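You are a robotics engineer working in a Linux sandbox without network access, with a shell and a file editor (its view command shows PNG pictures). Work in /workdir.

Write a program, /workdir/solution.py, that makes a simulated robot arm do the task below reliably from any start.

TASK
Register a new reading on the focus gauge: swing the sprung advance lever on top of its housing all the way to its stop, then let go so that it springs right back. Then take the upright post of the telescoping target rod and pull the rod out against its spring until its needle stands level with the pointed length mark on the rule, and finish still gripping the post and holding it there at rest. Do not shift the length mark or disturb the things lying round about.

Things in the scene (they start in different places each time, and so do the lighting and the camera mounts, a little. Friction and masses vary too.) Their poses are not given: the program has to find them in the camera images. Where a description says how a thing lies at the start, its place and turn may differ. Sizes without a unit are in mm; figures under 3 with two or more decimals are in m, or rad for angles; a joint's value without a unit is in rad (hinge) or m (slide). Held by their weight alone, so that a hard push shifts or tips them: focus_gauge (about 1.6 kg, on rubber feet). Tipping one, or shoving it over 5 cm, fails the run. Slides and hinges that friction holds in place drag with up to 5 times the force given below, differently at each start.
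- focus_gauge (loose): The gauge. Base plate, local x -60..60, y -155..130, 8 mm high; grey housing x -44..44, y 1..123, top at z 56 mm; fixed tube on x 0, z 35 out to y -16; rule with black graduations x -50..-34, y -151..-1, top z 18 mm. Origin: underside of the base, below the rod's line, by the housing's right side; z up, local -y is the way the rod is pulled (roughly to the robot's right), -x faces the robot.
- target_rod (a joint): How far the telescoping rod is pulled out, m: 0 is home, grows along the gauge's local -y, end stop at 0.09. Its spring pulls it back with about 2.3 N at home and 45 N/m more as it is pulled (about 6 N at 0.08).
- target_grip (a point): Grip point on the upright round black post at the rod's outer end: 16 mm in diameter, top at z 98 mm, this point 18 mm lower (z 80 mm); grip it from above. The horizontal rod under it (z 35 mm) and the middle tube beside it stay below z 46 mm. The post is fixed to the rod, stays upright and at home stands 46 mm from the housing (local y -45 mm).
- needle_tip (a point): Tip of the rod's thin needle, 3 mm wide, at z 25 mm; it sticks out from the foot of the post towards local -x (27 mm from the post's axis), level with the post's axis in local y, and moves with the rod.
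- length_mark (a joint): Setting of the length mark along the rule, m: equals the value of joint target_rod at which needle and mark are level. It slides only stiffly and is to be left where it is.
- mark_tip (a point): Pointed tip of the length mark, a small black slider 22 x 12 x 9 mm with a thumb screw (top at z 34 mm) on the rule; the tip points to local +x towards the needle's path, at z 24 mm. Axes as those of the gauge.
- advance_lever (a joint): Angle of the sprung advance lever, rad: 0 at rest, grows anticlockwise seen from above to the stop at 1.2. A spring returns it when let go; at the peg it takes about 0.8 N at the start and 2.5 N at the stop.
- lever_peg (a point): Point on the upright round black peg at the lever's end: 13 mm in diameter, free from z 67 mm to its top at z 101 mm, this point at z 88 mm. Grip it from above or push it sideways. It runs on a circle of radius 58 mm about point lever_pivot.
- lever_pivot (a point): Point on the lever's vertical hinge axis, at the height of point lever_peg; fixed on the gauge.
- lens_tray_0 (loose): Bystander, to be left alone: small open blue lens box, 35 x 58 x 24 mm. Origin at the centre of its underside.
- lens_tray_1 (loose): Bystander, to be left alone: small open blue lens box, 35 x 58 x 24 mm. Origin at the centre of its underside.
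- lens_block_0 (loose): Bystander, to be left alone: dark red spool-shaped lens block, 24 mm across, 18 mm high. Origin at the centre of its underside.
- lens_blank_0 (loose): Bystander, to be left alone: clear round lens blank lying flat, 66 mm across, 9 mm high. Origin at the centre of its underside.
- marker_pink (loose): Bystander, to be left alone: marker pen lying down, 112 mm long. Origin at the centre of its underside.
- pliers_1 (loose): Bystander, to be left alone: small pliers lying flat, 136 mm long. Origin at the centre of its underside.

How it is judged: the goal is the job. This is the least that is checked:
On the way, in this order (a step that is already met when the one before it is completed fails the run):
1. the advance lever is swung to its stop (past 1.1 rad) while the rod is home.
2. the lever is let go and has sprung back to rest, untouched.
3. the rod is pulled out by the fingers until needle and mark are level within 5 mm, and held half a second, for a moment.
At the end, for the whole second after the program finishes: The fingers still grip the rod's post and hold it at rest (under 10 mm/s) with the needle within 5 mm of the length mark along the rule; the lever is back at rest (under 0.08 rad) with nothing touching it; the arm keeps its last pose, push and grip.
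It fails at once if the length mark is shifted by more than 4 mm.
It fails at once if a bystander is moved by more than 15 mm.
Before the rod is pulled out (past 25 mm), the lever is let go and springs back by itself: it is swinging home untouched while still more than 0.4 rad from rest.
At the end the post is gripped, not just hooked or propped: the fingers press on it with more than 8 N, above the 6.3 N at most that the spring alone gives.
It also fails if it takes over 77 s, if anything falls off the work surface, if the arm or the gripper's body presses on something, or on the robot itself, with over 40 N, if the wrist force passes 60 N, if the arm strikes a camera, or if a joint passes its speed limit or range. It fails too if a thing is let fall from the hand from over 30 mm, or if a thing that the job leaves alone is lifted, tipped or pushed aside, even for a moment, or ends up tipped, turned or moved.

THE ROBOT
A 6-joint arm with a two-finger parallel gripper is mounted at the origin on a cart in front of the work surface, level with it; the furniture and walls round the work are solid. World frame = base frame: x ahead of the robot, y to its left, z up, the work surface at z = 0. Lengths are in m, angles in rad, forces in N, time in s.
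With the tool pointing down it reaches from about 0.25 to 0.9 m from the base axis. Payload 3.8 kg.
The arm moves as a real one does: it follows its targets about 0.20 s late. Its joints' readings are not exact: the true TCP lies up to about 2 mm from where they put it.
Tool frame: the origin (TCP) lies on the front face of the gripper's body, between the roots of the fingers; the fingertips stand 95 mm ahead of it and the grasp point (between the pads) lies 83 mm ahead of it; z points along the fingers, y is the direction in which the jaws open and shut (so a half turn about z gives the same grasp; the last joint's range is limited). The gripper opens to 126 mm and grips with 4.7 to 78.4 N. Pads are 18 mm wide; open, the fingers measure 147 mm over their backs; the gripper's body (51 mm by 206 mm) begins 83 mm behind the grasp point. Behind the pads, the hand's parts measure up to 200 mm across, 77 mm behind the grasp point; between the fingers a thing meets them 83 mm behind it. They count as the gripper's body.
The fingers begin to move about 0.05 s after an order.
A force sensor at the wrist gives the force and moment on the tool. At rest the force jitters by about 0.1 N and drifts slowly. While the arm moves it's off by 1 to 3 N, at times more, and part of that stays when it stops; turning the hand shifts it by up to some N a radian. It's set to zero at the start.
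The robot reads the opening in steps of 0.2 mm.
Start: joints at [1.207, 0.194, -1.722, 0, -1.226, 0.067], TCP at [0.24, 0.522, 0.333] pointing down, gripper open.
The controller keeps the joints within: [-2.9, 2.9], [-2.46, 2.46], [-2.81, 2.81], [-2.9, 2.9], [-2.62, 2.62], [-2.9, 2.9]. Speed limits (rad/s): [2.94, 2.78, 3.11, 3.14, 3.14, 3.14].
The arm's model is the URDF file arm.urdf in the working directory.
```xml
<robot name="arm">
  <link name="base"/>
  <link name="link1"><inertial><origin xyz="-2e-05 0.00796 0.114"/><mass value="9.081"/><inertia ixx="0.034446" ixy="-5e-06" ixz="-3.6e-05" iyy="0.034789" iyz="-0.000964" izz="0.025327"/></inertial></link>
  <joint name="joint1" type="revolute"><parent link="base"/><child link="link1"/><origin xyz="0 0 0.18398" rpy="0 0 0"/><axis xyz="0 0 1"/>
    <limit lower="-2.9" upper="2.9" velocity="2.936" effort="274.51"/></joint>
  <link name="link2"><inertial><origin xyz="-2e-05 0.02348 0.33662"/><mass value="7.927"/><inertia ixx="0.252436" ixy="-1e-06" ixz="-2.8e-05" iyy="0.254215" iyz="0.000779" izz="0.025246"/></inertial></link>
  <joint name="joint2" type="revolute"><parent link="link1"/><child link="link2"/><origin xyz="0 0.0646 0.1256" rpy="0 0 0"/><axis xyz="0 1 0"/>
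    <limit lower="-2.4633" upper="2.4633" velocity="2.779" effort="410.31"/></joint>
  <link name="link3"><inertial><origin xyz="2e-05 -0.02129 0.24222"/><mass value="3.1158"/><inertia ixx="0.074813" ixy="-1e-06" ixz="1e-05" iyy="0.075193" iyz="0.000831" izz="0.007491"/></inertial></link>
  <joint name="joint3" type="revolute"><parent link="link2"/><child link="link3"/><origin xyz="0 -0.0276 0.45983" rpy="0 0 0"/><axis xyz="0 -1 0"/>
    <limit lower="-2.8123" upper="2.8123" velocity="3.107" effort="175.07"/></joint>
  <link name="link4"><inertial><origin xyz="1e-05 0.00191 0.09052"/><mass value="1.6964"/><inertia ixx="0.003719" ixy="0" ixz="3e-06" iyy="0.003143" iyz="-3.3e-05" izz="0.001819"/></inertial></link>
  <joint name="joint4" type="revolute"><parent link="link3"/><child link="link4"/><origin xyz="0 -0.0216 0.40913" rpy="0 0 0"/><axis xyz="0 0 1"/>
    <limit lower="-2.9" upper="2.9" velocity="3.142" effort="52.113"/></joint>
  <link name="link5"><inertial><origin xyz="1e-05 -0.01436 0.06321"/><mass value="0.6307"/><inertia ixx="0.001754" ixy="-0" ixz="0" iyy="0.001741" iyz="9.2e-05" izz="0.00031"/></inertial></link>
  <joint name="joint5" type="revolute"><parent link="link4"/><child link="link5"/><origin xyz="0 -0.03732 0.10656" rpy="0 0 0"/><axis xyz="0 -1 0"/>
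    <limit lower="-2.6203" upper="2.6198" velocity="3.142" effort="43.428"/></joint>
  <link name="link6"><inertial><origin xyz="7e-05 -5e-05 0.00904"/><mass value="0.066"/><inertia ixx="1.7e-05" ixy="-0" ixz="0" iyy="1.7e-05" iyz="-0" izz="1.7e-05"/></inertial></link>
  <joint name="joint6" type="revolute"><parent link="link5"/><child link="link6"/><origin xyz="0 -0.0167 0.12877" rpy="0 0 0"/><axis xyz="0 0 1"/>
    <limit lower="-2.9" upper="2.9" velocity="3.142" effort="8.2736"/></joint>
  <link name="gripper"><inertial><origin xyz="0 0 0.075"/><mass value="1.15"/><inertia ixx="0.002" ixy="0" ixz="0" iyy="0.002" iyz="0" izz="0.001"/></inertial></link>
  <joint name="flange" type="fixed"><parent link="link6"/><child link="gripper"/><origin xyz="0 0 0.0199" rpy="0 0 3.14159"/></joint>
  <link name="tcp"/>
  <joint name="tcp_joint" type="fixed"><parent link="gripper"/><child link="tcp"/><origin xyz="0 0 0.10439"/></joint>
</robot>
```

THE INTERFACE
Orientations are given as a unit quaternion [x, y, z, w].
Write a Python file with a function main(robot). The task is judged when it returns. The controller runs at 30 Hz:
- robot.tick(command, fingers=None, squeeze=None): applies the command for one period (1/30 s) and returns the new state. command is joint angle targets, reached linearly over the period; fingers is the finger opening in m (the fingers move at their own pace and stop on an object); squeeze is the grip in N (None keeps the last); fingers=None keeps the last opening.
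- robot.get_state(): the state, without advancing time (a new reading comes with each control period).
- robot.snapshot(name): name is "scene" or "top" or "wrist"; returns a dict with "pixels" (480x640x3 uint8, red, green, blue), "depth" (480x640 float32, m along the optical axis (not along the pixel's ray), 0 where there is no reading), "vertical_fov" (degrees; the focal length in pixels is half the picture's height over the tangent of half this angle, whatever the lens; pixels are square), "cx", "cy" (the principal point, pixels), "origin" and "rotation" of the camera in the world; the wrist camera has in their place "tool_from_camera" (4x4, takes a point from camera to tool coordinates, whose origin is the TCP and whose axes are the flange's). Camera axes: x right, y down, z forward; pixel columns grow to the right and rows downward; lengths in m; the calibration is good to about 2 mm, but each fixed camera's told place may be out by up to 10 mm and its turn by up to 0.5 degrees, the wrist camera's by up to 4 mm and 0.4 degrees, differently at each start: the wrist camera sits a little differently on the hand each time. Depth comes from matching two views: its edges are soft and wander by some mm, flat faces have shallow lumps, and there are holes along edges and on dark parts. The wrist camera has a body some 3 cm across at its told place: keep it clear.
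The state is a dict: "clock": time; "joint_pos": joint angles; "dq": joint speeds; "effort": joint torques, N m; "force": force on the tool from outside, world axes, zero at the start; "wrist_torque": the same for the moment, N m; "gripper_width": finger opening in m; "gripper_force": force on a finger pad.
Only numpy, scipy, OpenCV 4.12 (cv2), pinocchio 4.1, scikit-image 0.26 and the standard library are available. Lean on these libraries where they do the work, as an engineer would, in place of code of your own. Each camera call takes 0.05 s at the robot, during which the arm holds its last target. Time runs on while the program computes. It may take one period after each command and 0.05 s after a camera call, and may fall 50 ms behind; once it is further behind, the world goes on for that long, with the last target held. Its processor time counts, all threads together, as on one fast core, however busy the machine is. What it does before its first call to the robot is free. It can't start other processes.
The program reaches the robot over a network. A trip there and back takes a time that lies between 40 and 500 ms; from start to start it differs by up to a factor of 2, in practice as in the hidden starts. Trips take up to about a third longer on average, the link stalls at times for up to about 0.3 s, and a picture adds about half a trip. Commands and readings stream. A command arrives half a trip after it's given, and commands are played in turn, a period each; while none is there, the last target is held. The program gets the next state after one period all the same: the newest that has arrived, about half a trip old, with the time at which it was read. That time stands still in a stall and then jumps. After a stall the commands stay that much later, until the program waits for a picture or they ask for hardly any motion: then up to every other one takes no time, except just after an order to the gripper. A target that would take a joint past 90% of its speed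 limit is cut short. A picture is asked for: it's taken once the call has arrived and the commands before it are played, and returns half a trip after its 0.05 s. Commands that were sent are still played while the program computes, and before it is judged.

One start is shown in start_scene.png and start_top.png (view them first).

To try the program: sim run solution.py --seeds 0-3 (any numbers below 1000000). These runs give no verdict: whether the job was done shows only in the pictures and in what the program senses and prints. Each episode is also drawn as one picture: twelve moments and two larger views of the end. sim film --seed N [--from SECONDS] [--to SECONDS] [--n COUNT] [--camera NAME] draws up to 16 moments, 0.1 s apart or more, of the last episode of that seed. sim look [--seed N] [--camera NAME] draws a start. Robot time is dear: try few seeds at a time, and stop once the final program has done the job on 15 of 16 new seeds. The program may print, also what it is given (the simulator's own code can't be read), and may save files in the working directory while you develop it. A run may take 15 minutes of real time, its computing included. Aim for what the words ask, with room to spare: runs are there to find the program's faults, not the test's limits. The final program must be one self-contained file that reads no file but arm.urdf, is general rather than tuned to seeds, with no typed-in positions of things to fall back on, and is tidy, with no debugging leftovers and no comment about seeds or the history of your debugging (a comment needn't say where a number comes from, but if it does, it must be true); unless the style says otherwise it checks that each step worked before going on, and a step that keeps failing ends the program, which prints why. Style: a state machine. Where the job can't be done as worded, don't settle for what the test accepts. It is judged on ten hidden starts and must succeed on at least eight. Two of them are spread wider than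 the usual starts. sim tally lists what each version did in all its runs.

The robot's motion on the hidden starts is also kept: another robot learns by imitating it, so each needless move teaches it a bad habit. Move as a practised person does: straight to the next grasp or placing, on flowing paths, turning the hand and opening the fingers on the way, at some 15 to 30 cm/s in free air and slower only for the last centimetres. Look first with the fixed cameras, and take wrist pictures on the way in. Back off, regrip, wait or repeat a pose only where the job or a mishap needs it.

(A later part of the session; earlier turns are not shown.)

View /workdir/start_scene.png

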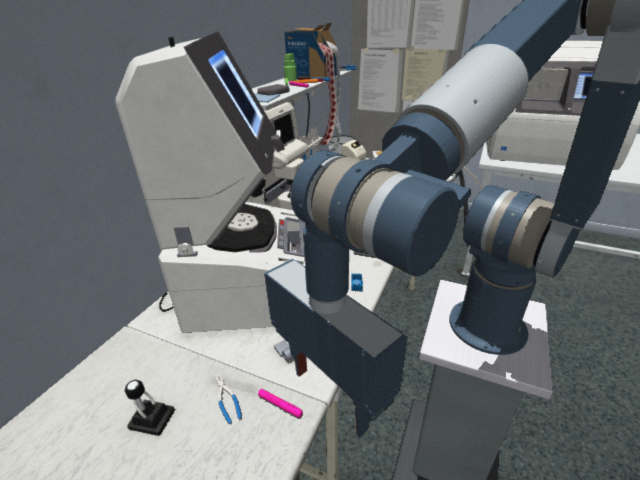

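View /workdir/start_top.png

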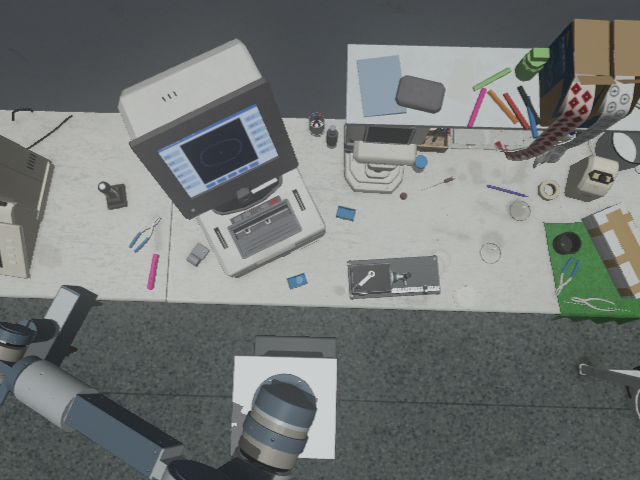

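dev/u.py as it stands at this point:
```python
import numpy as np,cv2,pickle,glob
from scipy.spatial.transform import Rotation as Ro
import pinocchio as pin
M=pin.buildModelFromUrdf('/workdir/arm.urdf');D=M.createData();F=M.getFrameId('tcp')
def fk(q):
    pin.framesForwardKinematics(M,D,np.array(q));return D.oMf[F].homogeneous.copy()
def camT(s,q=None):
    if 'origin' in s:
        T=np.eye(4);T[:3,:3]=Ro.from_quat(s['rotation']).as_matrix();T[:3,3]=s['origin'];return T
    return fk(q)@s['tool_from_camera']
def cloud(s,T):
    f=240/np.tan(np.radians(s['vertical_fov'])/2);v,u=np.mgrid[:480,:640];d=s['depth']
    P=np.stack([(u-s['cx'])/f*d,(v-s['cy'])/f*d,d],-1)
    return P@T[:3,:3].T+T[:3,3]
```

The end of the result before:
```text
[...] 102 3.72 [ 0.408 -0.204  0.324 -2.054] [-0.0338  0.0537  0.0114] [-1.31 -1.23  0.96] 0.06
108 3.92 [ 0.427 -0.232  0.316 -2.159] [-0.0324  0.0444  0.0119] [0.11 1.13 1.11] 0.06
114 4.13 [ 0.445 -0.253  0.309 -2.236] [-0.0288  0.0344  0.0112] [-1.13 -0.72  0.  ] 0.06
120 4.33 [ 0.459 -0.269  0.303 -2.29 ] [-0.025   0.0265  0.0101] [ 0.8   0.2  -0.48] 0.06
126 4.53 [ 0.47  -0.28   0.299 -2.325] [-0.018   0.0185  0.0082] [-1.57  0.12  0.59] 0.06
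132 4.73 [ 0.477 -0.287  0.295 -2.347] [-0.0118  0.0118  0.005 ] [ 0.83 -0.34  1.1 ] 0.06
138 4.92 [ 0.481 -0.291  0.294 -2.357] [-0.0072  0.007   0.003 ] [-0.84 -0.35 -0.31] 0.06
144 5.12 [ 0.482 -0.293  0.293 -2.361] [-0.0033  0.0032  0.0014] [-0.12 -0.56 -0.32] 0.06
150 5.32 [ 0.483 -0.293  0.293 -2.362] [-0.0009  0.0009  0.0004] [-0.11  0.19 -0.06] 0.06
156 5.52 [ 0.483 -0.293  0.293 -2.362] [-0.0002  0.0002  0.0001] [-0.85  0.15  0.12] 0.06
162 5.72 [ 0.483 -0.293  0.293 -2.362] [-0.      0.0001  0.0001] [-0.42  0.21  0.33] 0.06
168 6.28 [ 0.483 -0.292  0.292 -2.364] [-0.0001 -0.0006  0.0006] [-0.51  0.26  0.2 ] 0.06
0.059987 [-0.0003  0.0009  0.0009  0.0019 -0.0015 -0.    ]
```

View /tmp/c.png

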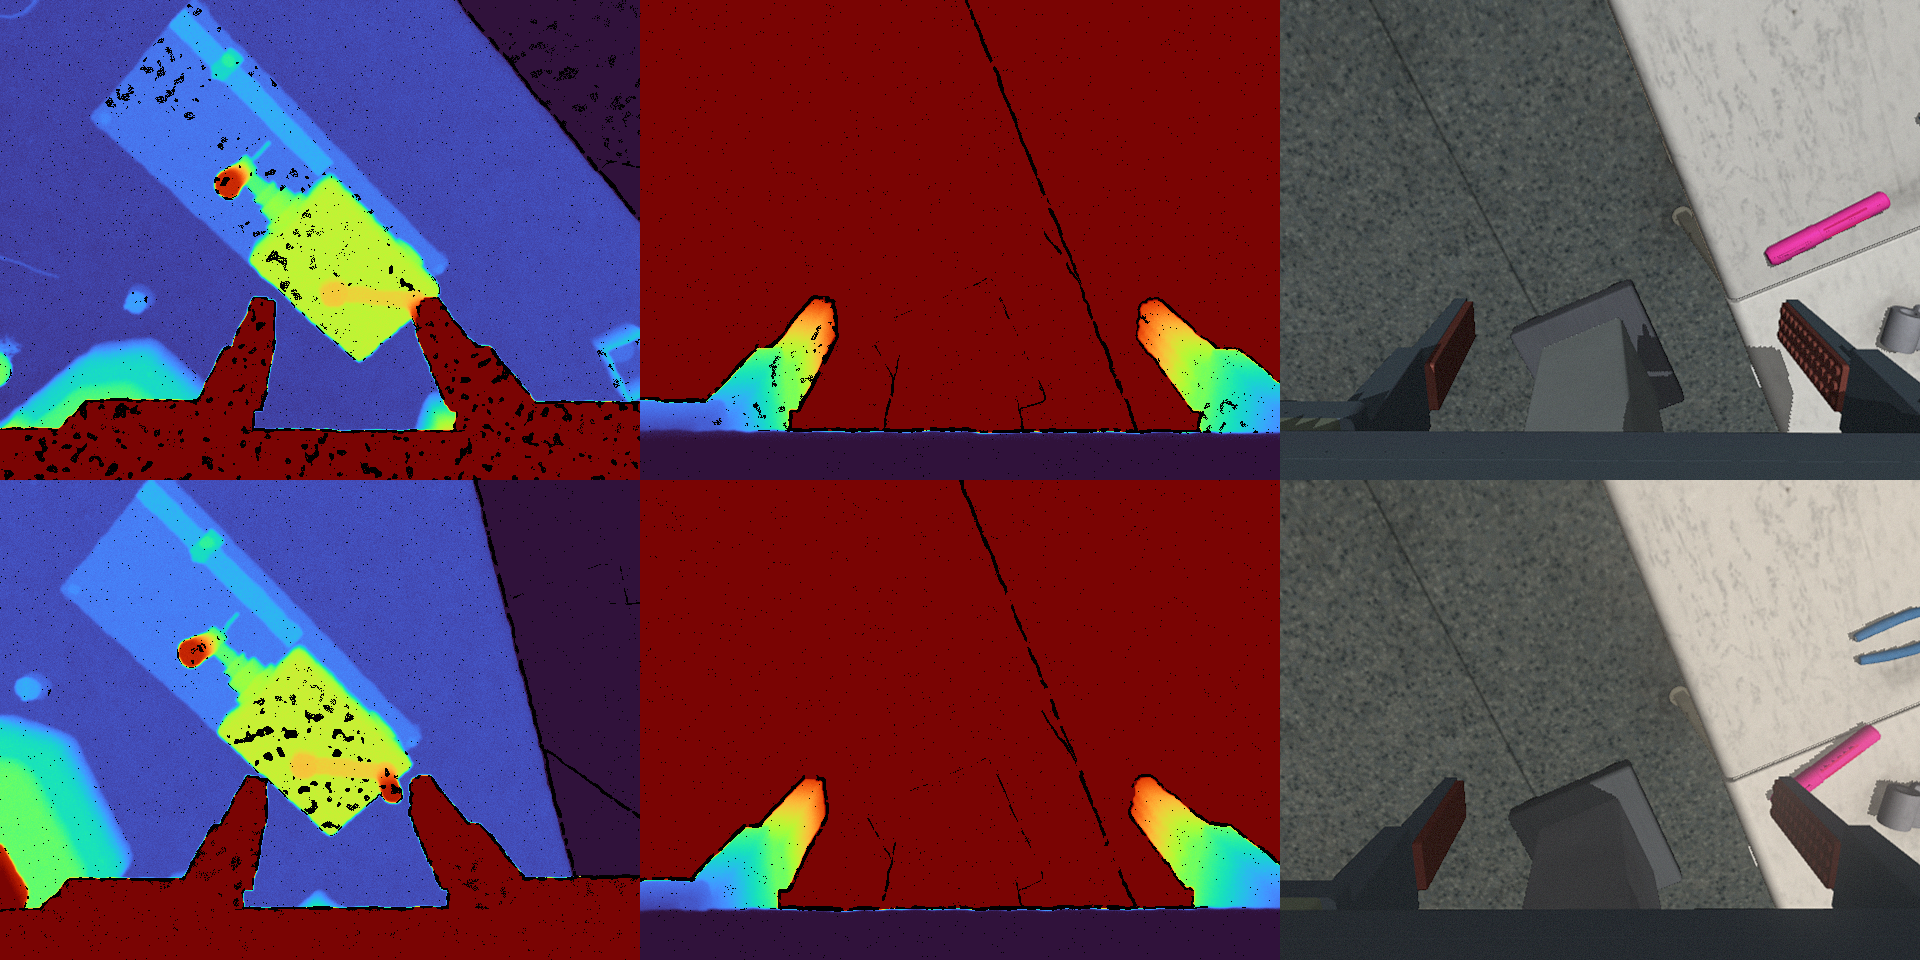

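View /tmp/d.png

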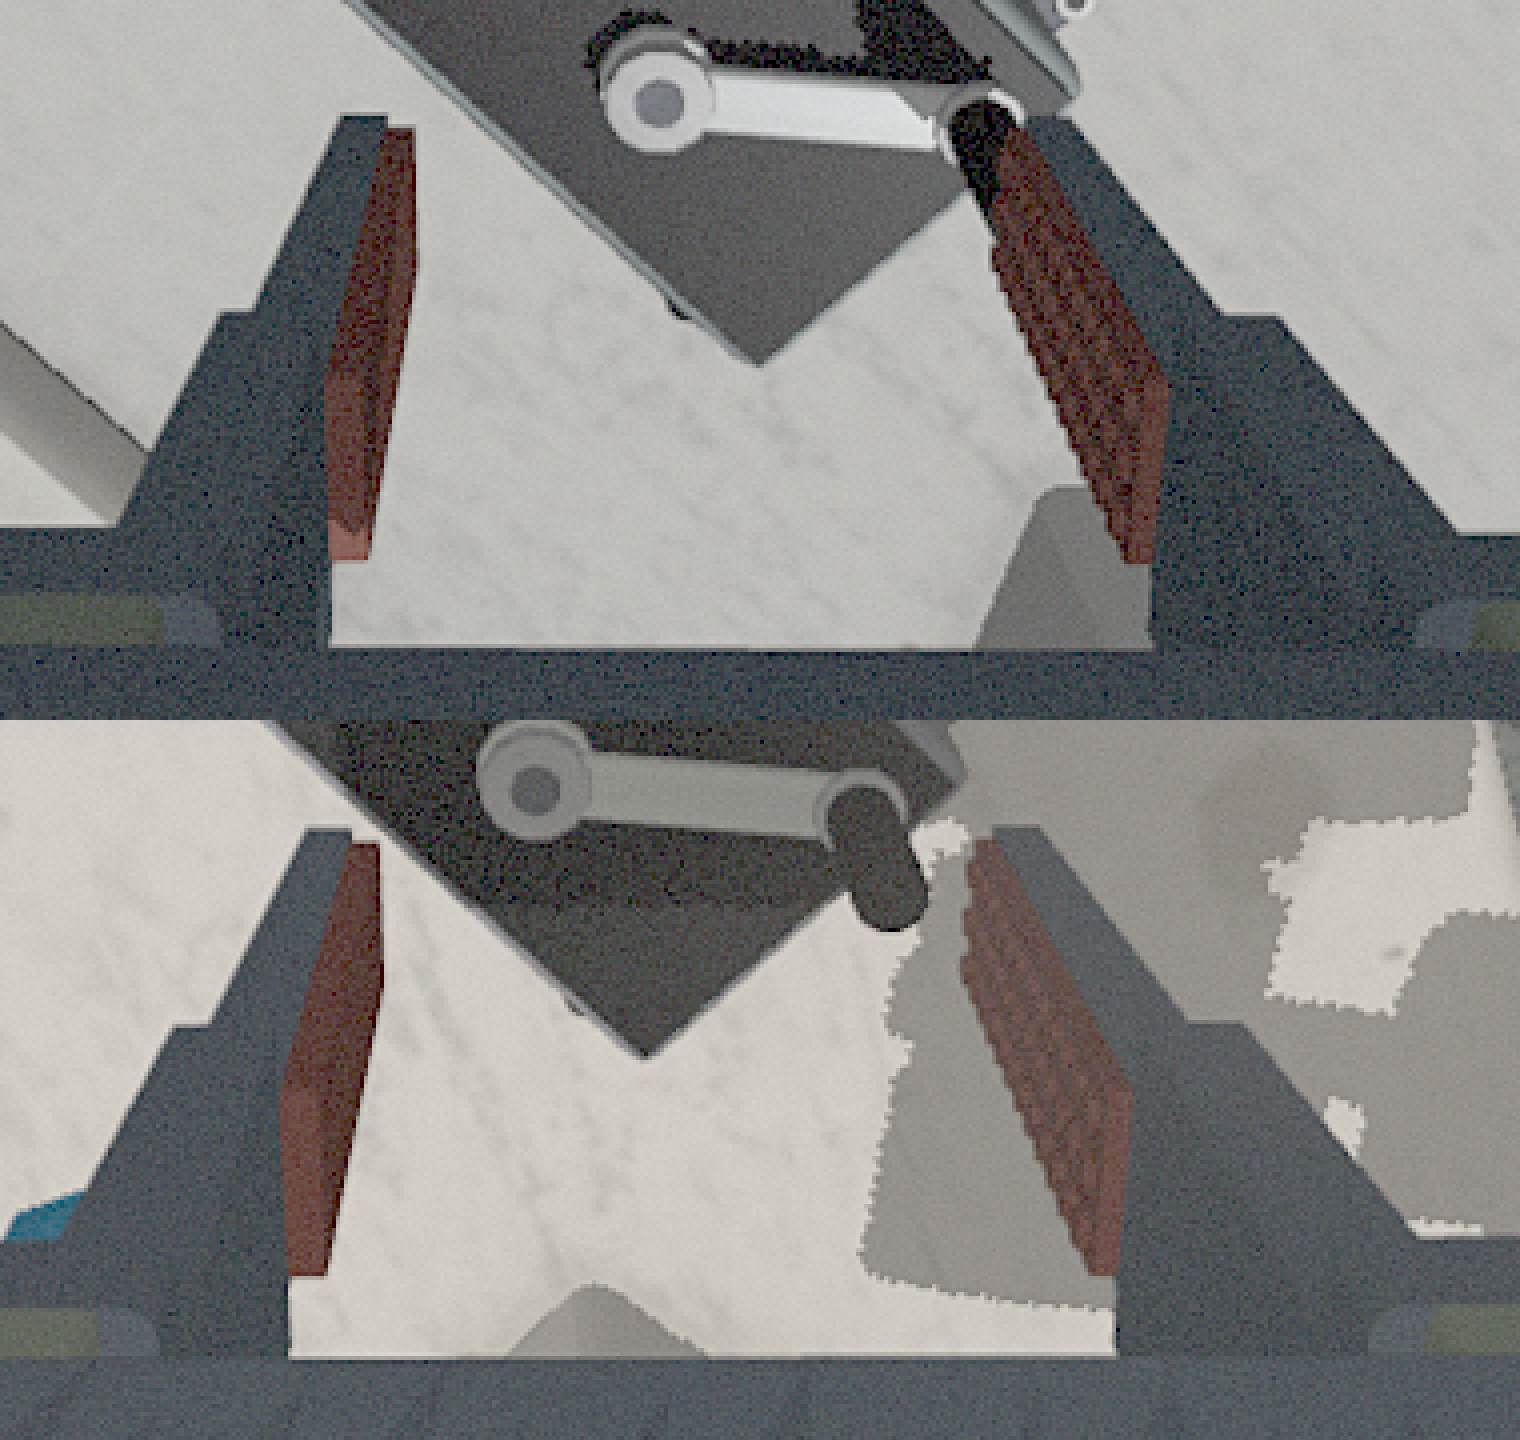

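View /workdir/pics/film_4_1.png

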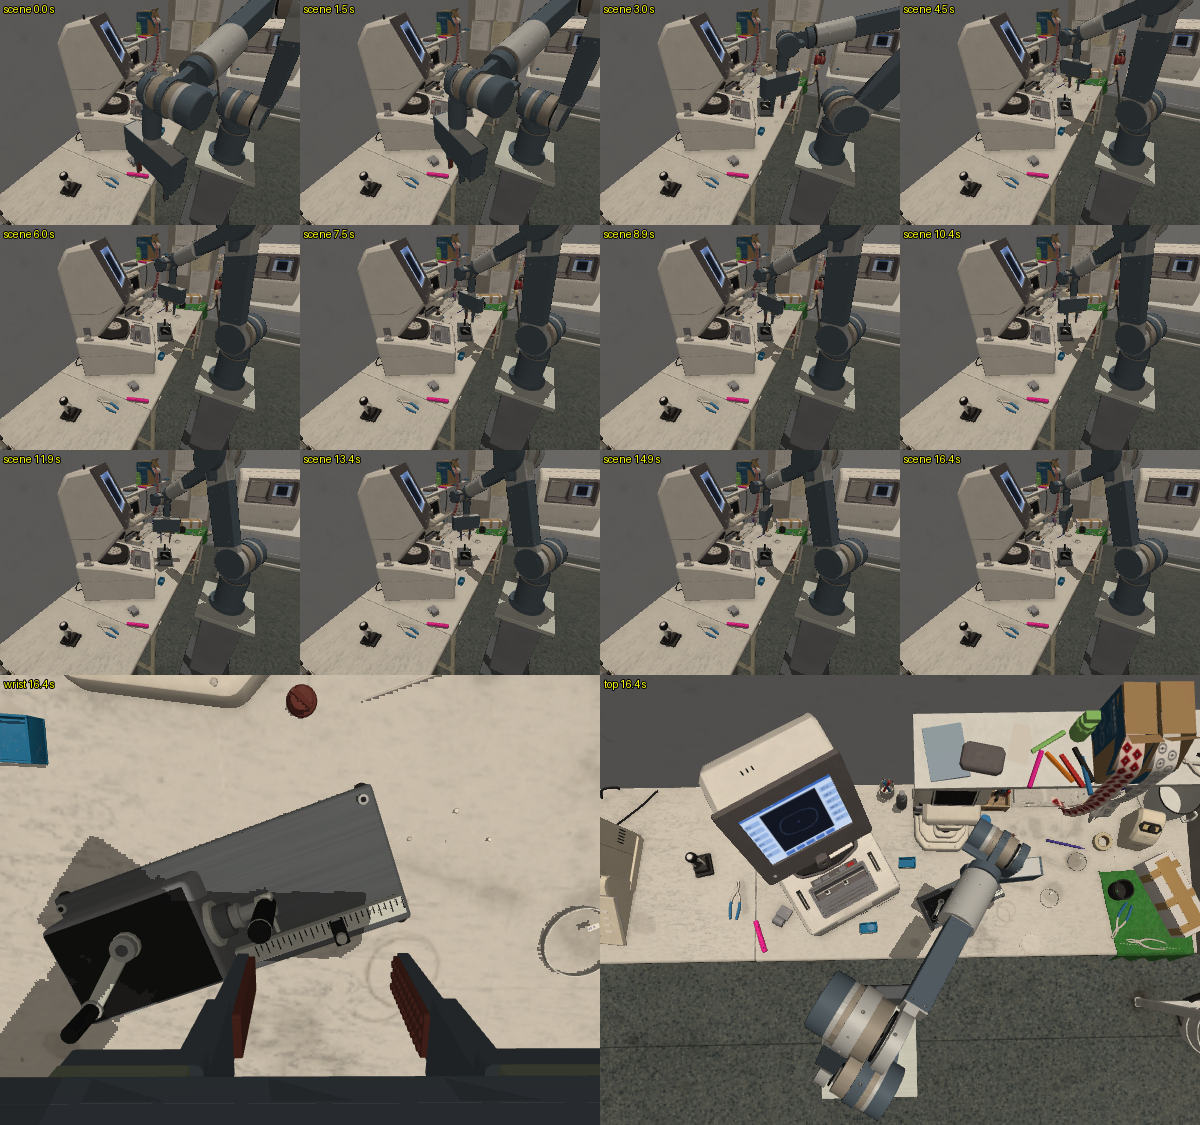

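```bash
cd /workdir/dev; cat > c.py <<'E'
from u import *
def proj(s,T,P):
    f=240/np.tan(np.radians(s['vertical_fov'])/2);C=(P-T[:3,3])@T[:3,:3]
    return (C[...,0]/C[...,2]*f+s['cx']).astype('f4'),(C[...,1]/C[...,2]*f+s['cy']).astype('f4')
d=pickle.load(open(sorted(glob.glob('../data/v_*'))[1],'rb'));o,yaw=d['g']
G=np.eye(4);G[:3,:3]=Ro.from_euler('z',yaw).as_matrix();G[:2,3]=o
rows=[]
for vi,z in((0,.008),(0,.018),(2,.056)):
    w,s=d['views'][vi];T=np.linalg.inv(G)@camT(w,s['joint_pos'])
    X,Y=np.meshgrid(np.arange(.07,-.07,-.0002),np.arange(.15,-.18,-.0002),indexing='ij')
    u,v=proj(w,T,np.stack([X,Y,X*0+z],-1));im=cv2.remap(((w['pixels'][...,::-1]/255)**.6*255).astype('u1'),u,v,cv2.INTER_CUBIC)
    rows.append(im)
cv2.imwrite('/tmp/c.png',np.vstack(rows))
for f in sorted(glob.glob('../data/v_*')):
    d=pickle.load(open(f,'rb'));w,s=d['views'][0];P=cloud(w,w['tool_from_camera'])*1000
    u0=265 if 'u0' not in dir() else 256
    for v in range(294,432,8):
        uu=int(u0-(v-300)*.33);print(v,uu,P[v,uu].round(1),end=' | ')
    print(np.median(P[440:470,200:450][w['depth'][440:470,200:450]>0],0))
    for w,s in d['views']:
        P=cloud(w,camT(w,s['joint_pos']));P=P[(w['depth']>0)&(abs(P[...,2])<.005)]
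        print('table',np.linalg.lstsq(np.c_[P[:,:2]-P[:,:2].mean(0),np.ones(len(P))],P[:,2],rcond=None)[0].round(4))
E
python3 c.py
```

View /tmp/c.png

```text
294 266 [-76.1 -53.6 293.5] | 302 264 [  5.5 -32.9  91.6] | 310 261 [  6.  -33.2  82.8] | 318 259 [  6.  -33.2  75.9] | 326 256 [ 83.4 -13.  -84.9] | 334 253 [  5.3 -34.1  64.5] | 342 251 [  5.9 -33.9  57.6] | 350 248 [ 10.9 -32.8  43.5] | 358 245 [ 83.4 -13.  -84.9] | 366 243 [ 11.5 -32.9  33.4] | 374 240 [ 11.6 -33.1  29.2] | 382 237 [ 10.8 -33.6  26.5] | 390 235 [ 83.4 -13.  -84.9] | 398 232 [ 10.5 -33.8  19.8] | 406 230 [ 12.1 -33.3  14.3] | 414 227 [ 15.  -32.7   7.3] | 422 224 [ 15.  -32.9   4.5] | 430 222 [ 16.6 -32.4  -0.3] | [ 22.16522726 -10.42677266 -13.91366538]
table [-0.0044  0.001  -0.0012]
table [-0.0041  0.001  -0.001 ]
table [-0.0048 -0.0024 -0.001 ]
table [-0.0054 -0.0011 -0.0009]
table [-0.0033 -0.0044 -0.0009]
294 257 [-75.7 -61.3 292.6] | 302 255 [  7.2 -36.   87.7] | 310 252 [  7.7 -36.1  79.1] | 318 250 [  7.  -36.2  73.7] | 326 247 [  6.9 -36.5  67.5] | 334 244 [  6.3 -36.9  62.5] | 342 242 [  6.9 -36.6  55.8] | 350 239 [ 83.4 -13.  -84.9] | 358 236 [ 11.2 -35.7  38.4] | 366 234 [ 10.6 -35.7  34.9] | 374 231 [ 11.2 -35.7  29.8] | 382 228 [ 11.3 -35.8  25.7] | 390 226 [ 11.5 -35.7  21.8] | 398 223 [ 11.1 -36.   18.9] | 406 221 [ 10.6 -36.   16.3] | 414 218 [ 12.2 -35.7  11.1] | 422 215 [ 12.7 -35.6   7.5] | 430 213 [ 20.9 -32.9  -5.7] | [ 23.64693578 -11.02975253 -15.68017859]
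table [ 0.     -0.0004  0.    ]
table [ 0.0003 -0.0008  0.0001]
table [-0.002   0.001   0.0001]
table [-0.0015  0.0007  0.0002]
table [-0.0038  0.0001  0.0001]
```

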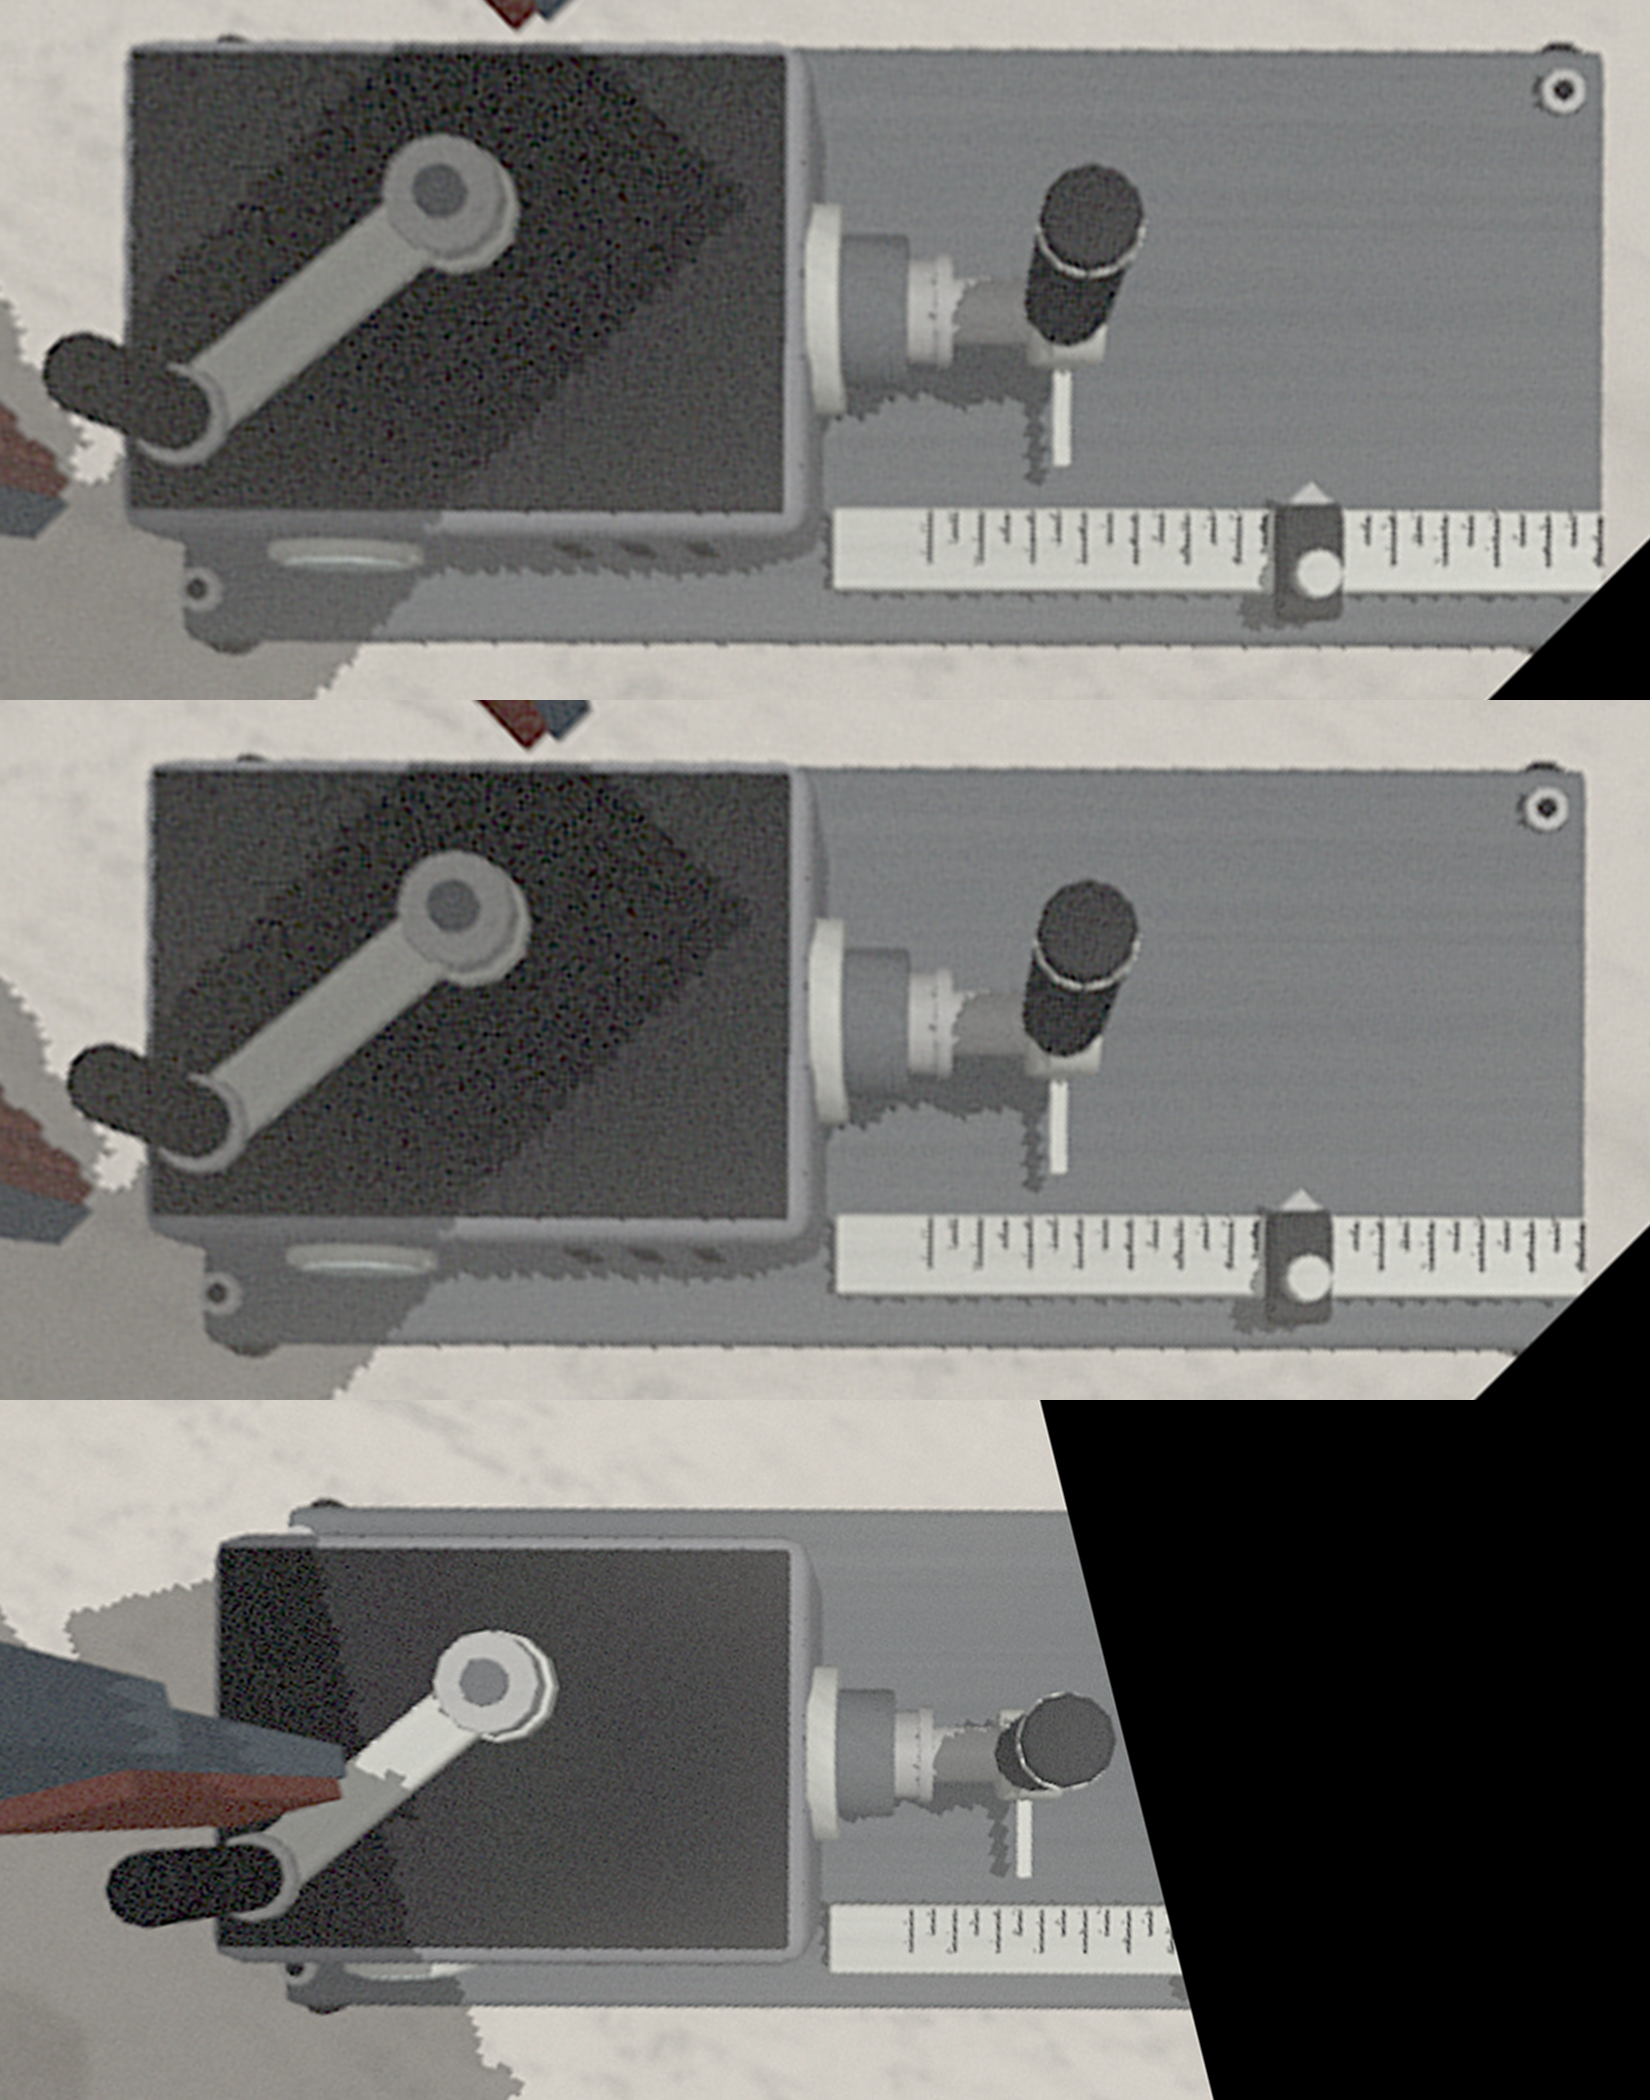

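```bash
cd /workdir/dev; cat > e.py <<'E'
from u import *
from scipy import ndimage as ni
from scipy.optimize import least_squares
def proj(s,C):
    f=240/np.tan(np.radians(s['vertical_fov'])/2)
    return C[...,:2]/C[...,2:]*f+[s['cx'],s['cy']]
def ap(T,P):return P@T[:3,:3].T+T[:3,3]
def se3(x):
    T=np.eye(4);T[:3,:3]=Ro.from_rotvec(x[3:]).as_matrix();T[:3,3]=x[:3];return T
def seg(a,b,n,k):
    a,b=np.array(a,float),np.array(b,float);t=np.linspace(0,1,k)[:,None]
    return np.c_[a+t*(b-a),np.tile((b-a)/np.linalg.norm(b-a),(k,1)),np.tile(n,(k,1))]
def circ(c,r,sg,k):
    a=np.arange(k)*2*np.pi/k;n=np.c_[np.cos(a),np.sin(a),0*a]
    return np.c_[np.array(c)+r*n,-n[:,1],n[:,0],0*a,sg*n]
def match(w,T,E,R):
    P=E[:,:3]/1000;p=proj(w,ap(T,P));t=proj(w,ap(T,P+E[:,3:6]*1e-3))-p;b=proj(w,ap(T,P+E[:,6:]*1e-3))-p
    n=np.c_[-t[:,1],t[:,0]];n/=np.linalg.norm(n,axis=1)[:,None];n*=np.sign((n*b).sum(1))[:,None]
    s=np.arange(-R-1,R+1.01,.25);X=p[:,None]+s[None,:,None]*n[:,None]
    I=ni.map_coordinates(w['g'],[X[...,1],X[...,0]],order=1,cval=np.nan)
    G=(I[:,8:]-I[:,:-8]);Gm=np.nan_to_num(G).argmax(1);i=np.arange(len(p))
    W=np.clip(np.nan_to_num(G)-.6*np.nan_to_num(G[i,Gm])[:,None],0,None)*(abs(np.arange(G.shape[1])-Gm[:,None])<=6)
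    off=(W*s[4:-4]).sum(1)/(W.sum(1)+1e-9)
    ok=np.nan_to_num(G[i,Gm]/(I[i,Gm+4]+10))>.15
    return p+off[:,None]*n,n,ok&(abs(off)<R-.3)
H0=dict(tipx=6.5,tipz=95,tipo=7.5,disto=8,padx=-8.3,pady=0,stepz=43,stepx=11.5,p1=10.5,p2=12,bodyx=25,bodyz=-8)
def hand(h,w):
    L=[]
    for s in(-1,1):
        y=lambda a:s*(w/2+a)
        L+=[seg((h['tipx'],y(3.6),h['tipz']),(h['tipx'],y(6.4),h['tipz']),(0,0,1),6),
        seg((h['tipx'],y(h['tipo']),90),(h['tipx'],y(h['disto']),62),(0,s,0),12),
        seg((h['padx'],y(h['pady']),88),(h['padx'],y(h['pady']),50),(0,-s,0),12),
        seg((h['stepx'],y(h['p1']),38),(h['stepx'],y(h['p2']),20),(0,s,0),10)]
    L.append(seg((h['bodyx'],-18,h['bodyz']),(h['bodyx'],18,h['bodyz']),(0,0,1),12))
    return np.vstack(L)
G0=dict(px=60,py=-155,r0=-34,r1=-50,ry=-1,hx=40,hy0=5,hy1=119,hz=56.3,vx=12,vy=64,vz=68,vr=4.5,la=2.2,lw=6,lz=64,ny=-45,nz=26)
def gauge(g,cam):
    z=lambda o:1.5 if o else 7.5
    a=g['la'];d=np.array([np.cos(a),np.sin(a),0]);n=np.array([-d[1],d[0],0]);c=np.array([g['vx'],g['vy'],g['lz']])
    return np.vstack([seg((g['px'],-135,z(cam[0]>60)),(g['px'],-5,z(cam[0]>60)),(1,0,0),20),seg((-g['px'],-135,z(cam[0]<-60)),(-g['px'],105,z(cam[0]<-60)),(-1,0,0),25),
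     seg((-25,g['py'],z(cam[1]<-155)),(45,g['py'],z(cam[1]<-155)),(0,-1,0),15),
     seg((g['r0'],-145,18),(g['r0'],-6,18),(-1,0,0),25),seg((g['r1'],-145,18),(g['r1'],-6,18),(1,0,0),25),seg((-47,g['ry'],18),(-37,g['ry'],18),(0,-1,0),4),
     seg((g['hx'],10,g['hz']),(g['hx'],114,g['hz']),(1,0,0),20),seg((-g['hx'],10,g['hz']),(-g['hx'],114,g['hz']),(-1,0,0),20),
     seg((-35,g['hy0'],g['hz']),(35,g['hy0'],g['hz']),(0,-1,0),20),seg((0,g['hy1'],g['hz']),(35,g['hy1'],g['hz']),(0,1,0),10),
     circ((g['vx'],g['vy'],g['vz']),g['vr'],1,16),seg(c+16*d+g['lw']*n,c+44*d+g['lw']*n,-n,10),seg(c+16*d-g['lw']*n,c+44*d-g['lw']*n,n,10),
     seg((-14,g['ny']+1.5,g['nz']),(-25,g['ny']+1.5,g['nz']),(0,-1,0),5),seg((-14,g['ny']-1.5,g['nz']),(-25,g['ny']-1.5,g['nz']),(0,1,0),5)])
if __name__=='__main__':
  DS=[pickle.load(open(f,'rb')) for f in sorted(glob.glob('../data/v_*'))];N=len(DS)
  for d in DS:
    for w in [v[0] for v in d['views']]:w['g']=cv2.GaussianBlur(w['pixels'].astype('f4').mean(2),(0,0),.7)
  x0=np.r_[list(H0.values()),list(G0.values()),np.zeros(16*N)]
  sg=np.r_[[1,.3,2,2,.5,.3,1,.3,3,3,3,1],[.5,.5,.3,.3,.5,1,1,1,.5,5,5,3,1,.2,2,2,1,1],np.tile([.002]*3+[.004]*3+[.05,.05,.0003,.05]+[.001]*6,N)]
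  nh,ng=len(H0),len(G0);x=x0.copy()
  for k,d in enumerate(DS):
    w,s=d['views'][0];o,yaw=d['g'];P=cloud(w,camT(w,s['joint_pos']));P=P[(abs(P[...,2]-.056)<.005)&(np.linalg.norm(P[...,:2]-o,axis=-1)<.14)][:,:2]
    R=Ro.from_euler('z',yaw).as_matrix()[:2,:2];L=(P-o)@R;x[nh+ng+16*k+6:nh+ng+16*k+8]=R@[np.percentile(L[:,0],[1,99]).mean(),np.percentile(L[:,1],[3,97]).mean()-62e-3]
  def items(x):
    h=dict(zip(H0,x));g=dict(zip(G0,x[nh:]))
    for k,d in enumerate(DS):
        p=x[nh+ng+16*k:][:16];G=se3(np.r_[d['g'][0]+p[6:8],p[8],0,0,d['g'][1]+p[9]])
        for w,s in d['views']:
            TC=w['tool_from_camera']@se3(p[:6]);yield w,np.linalg.inv(TC),hand(h,s['gripper_width']*1000),1
            C=np.linalg.inv(G)@fk(s['joint_pos']+p[10:])@TC;yield w,np.linalg.inv(C),gauge(g,C[:3,3]*1000),0
  for R in(14,10,6,4,3,2,2):
    MM=[match(w,T,E,R) for w,T,E,_ in items(x)]
    def res(x):return np.concatenate([((proj(w,ap(T,E[:,:3]/1000))-m)*n).sum(1)[ok] for (w,T,E,_),(m,n,ok) in zip(items(x),MM)]+[(x-x0)/sg*.7])
    r=least_squares(res,x,loss='cauchy',f_scale=R/3,x_scale=sg,max_nfev=12);x=r.x;print(R,np.median(abs(r.fun)),len(r.fun))
  print({k:round(v,2) for k,v in zip(H0,x.tolist())});print({k:round(v,3) for k,v in zip(G0,x[nh:].tolist())});print((x[nh+ng:].reshape(-1,16)*1000).round(1))
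  I=[]
  for w,T,E,hh in items(x):
    if hh:im=cv2.resize(((w['pixels'][...,::-1]/255)**.6*255).astype('u1'),None,fx=2,fy=2);I.append(im)
    for p in proj(w,ap(T,E[:,:3]/1000)):cv2.circle(im,tuple(int(a) for a in np.round(p*2+.5)),1,(0,255,0) if hh else (0,0,255),-1)
  cv2.imwrite('/tmp/c.png',np.vstack([np.hstack([I[0],I[3]]),np.hstack([I[6],I[9]])]))
E
python3 e.py
```

View /tmp/c.png

```text
14 1.28175593528146 2941
10 0.21753715204395813 2962
6 0.1718521084874692 2939
4 0.15906602836950626 2903
3 0.14911043022935103 2894
2 0.1408644370266296 2876
2 0.14171311938547262 2886
{'tipx': 8.55, 'tipz': 95.02, 'tipo': 8.21, 'disto': 9.98, 'padx': -6.31, 'pady': -0.31, 'stepz': 43.0, 'stepx': 13.74, 'p1': 11.51, 'p2': 12.65, 'bodyx': 24.81, 'bodyz': -7.95}
{'px': 59.862, 'py': -154.941, 'r0': -34.188, 'r1': -49.921, 'ry': -1.143, 'hx': 40.141, 'hy0': 5.028, 'hy1': 119.362, 'hz': 56.615, 'vx': 12.068, 'vy': 62.256, 'vz': 68.34, 'vr': 4.61, 'la': 2.266, 'lw': 5.944, 'lz': 64.166, 'ny': -44.996, 'nz': 27.993}
[[ -0.4  -3.2  -2.4  -1.4  -2.2  -4.   -9.6   0.8  -0.    2.5   0.   -0.3
    0.   -0.2   2.8  -4.7]
 [  2.6  -1.9  -0.9   0.5   1.3   1.3   6.  -15.5   0.   -1.7   0.    0.1
    0.3   0.4   3.1  -4. ]]
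```

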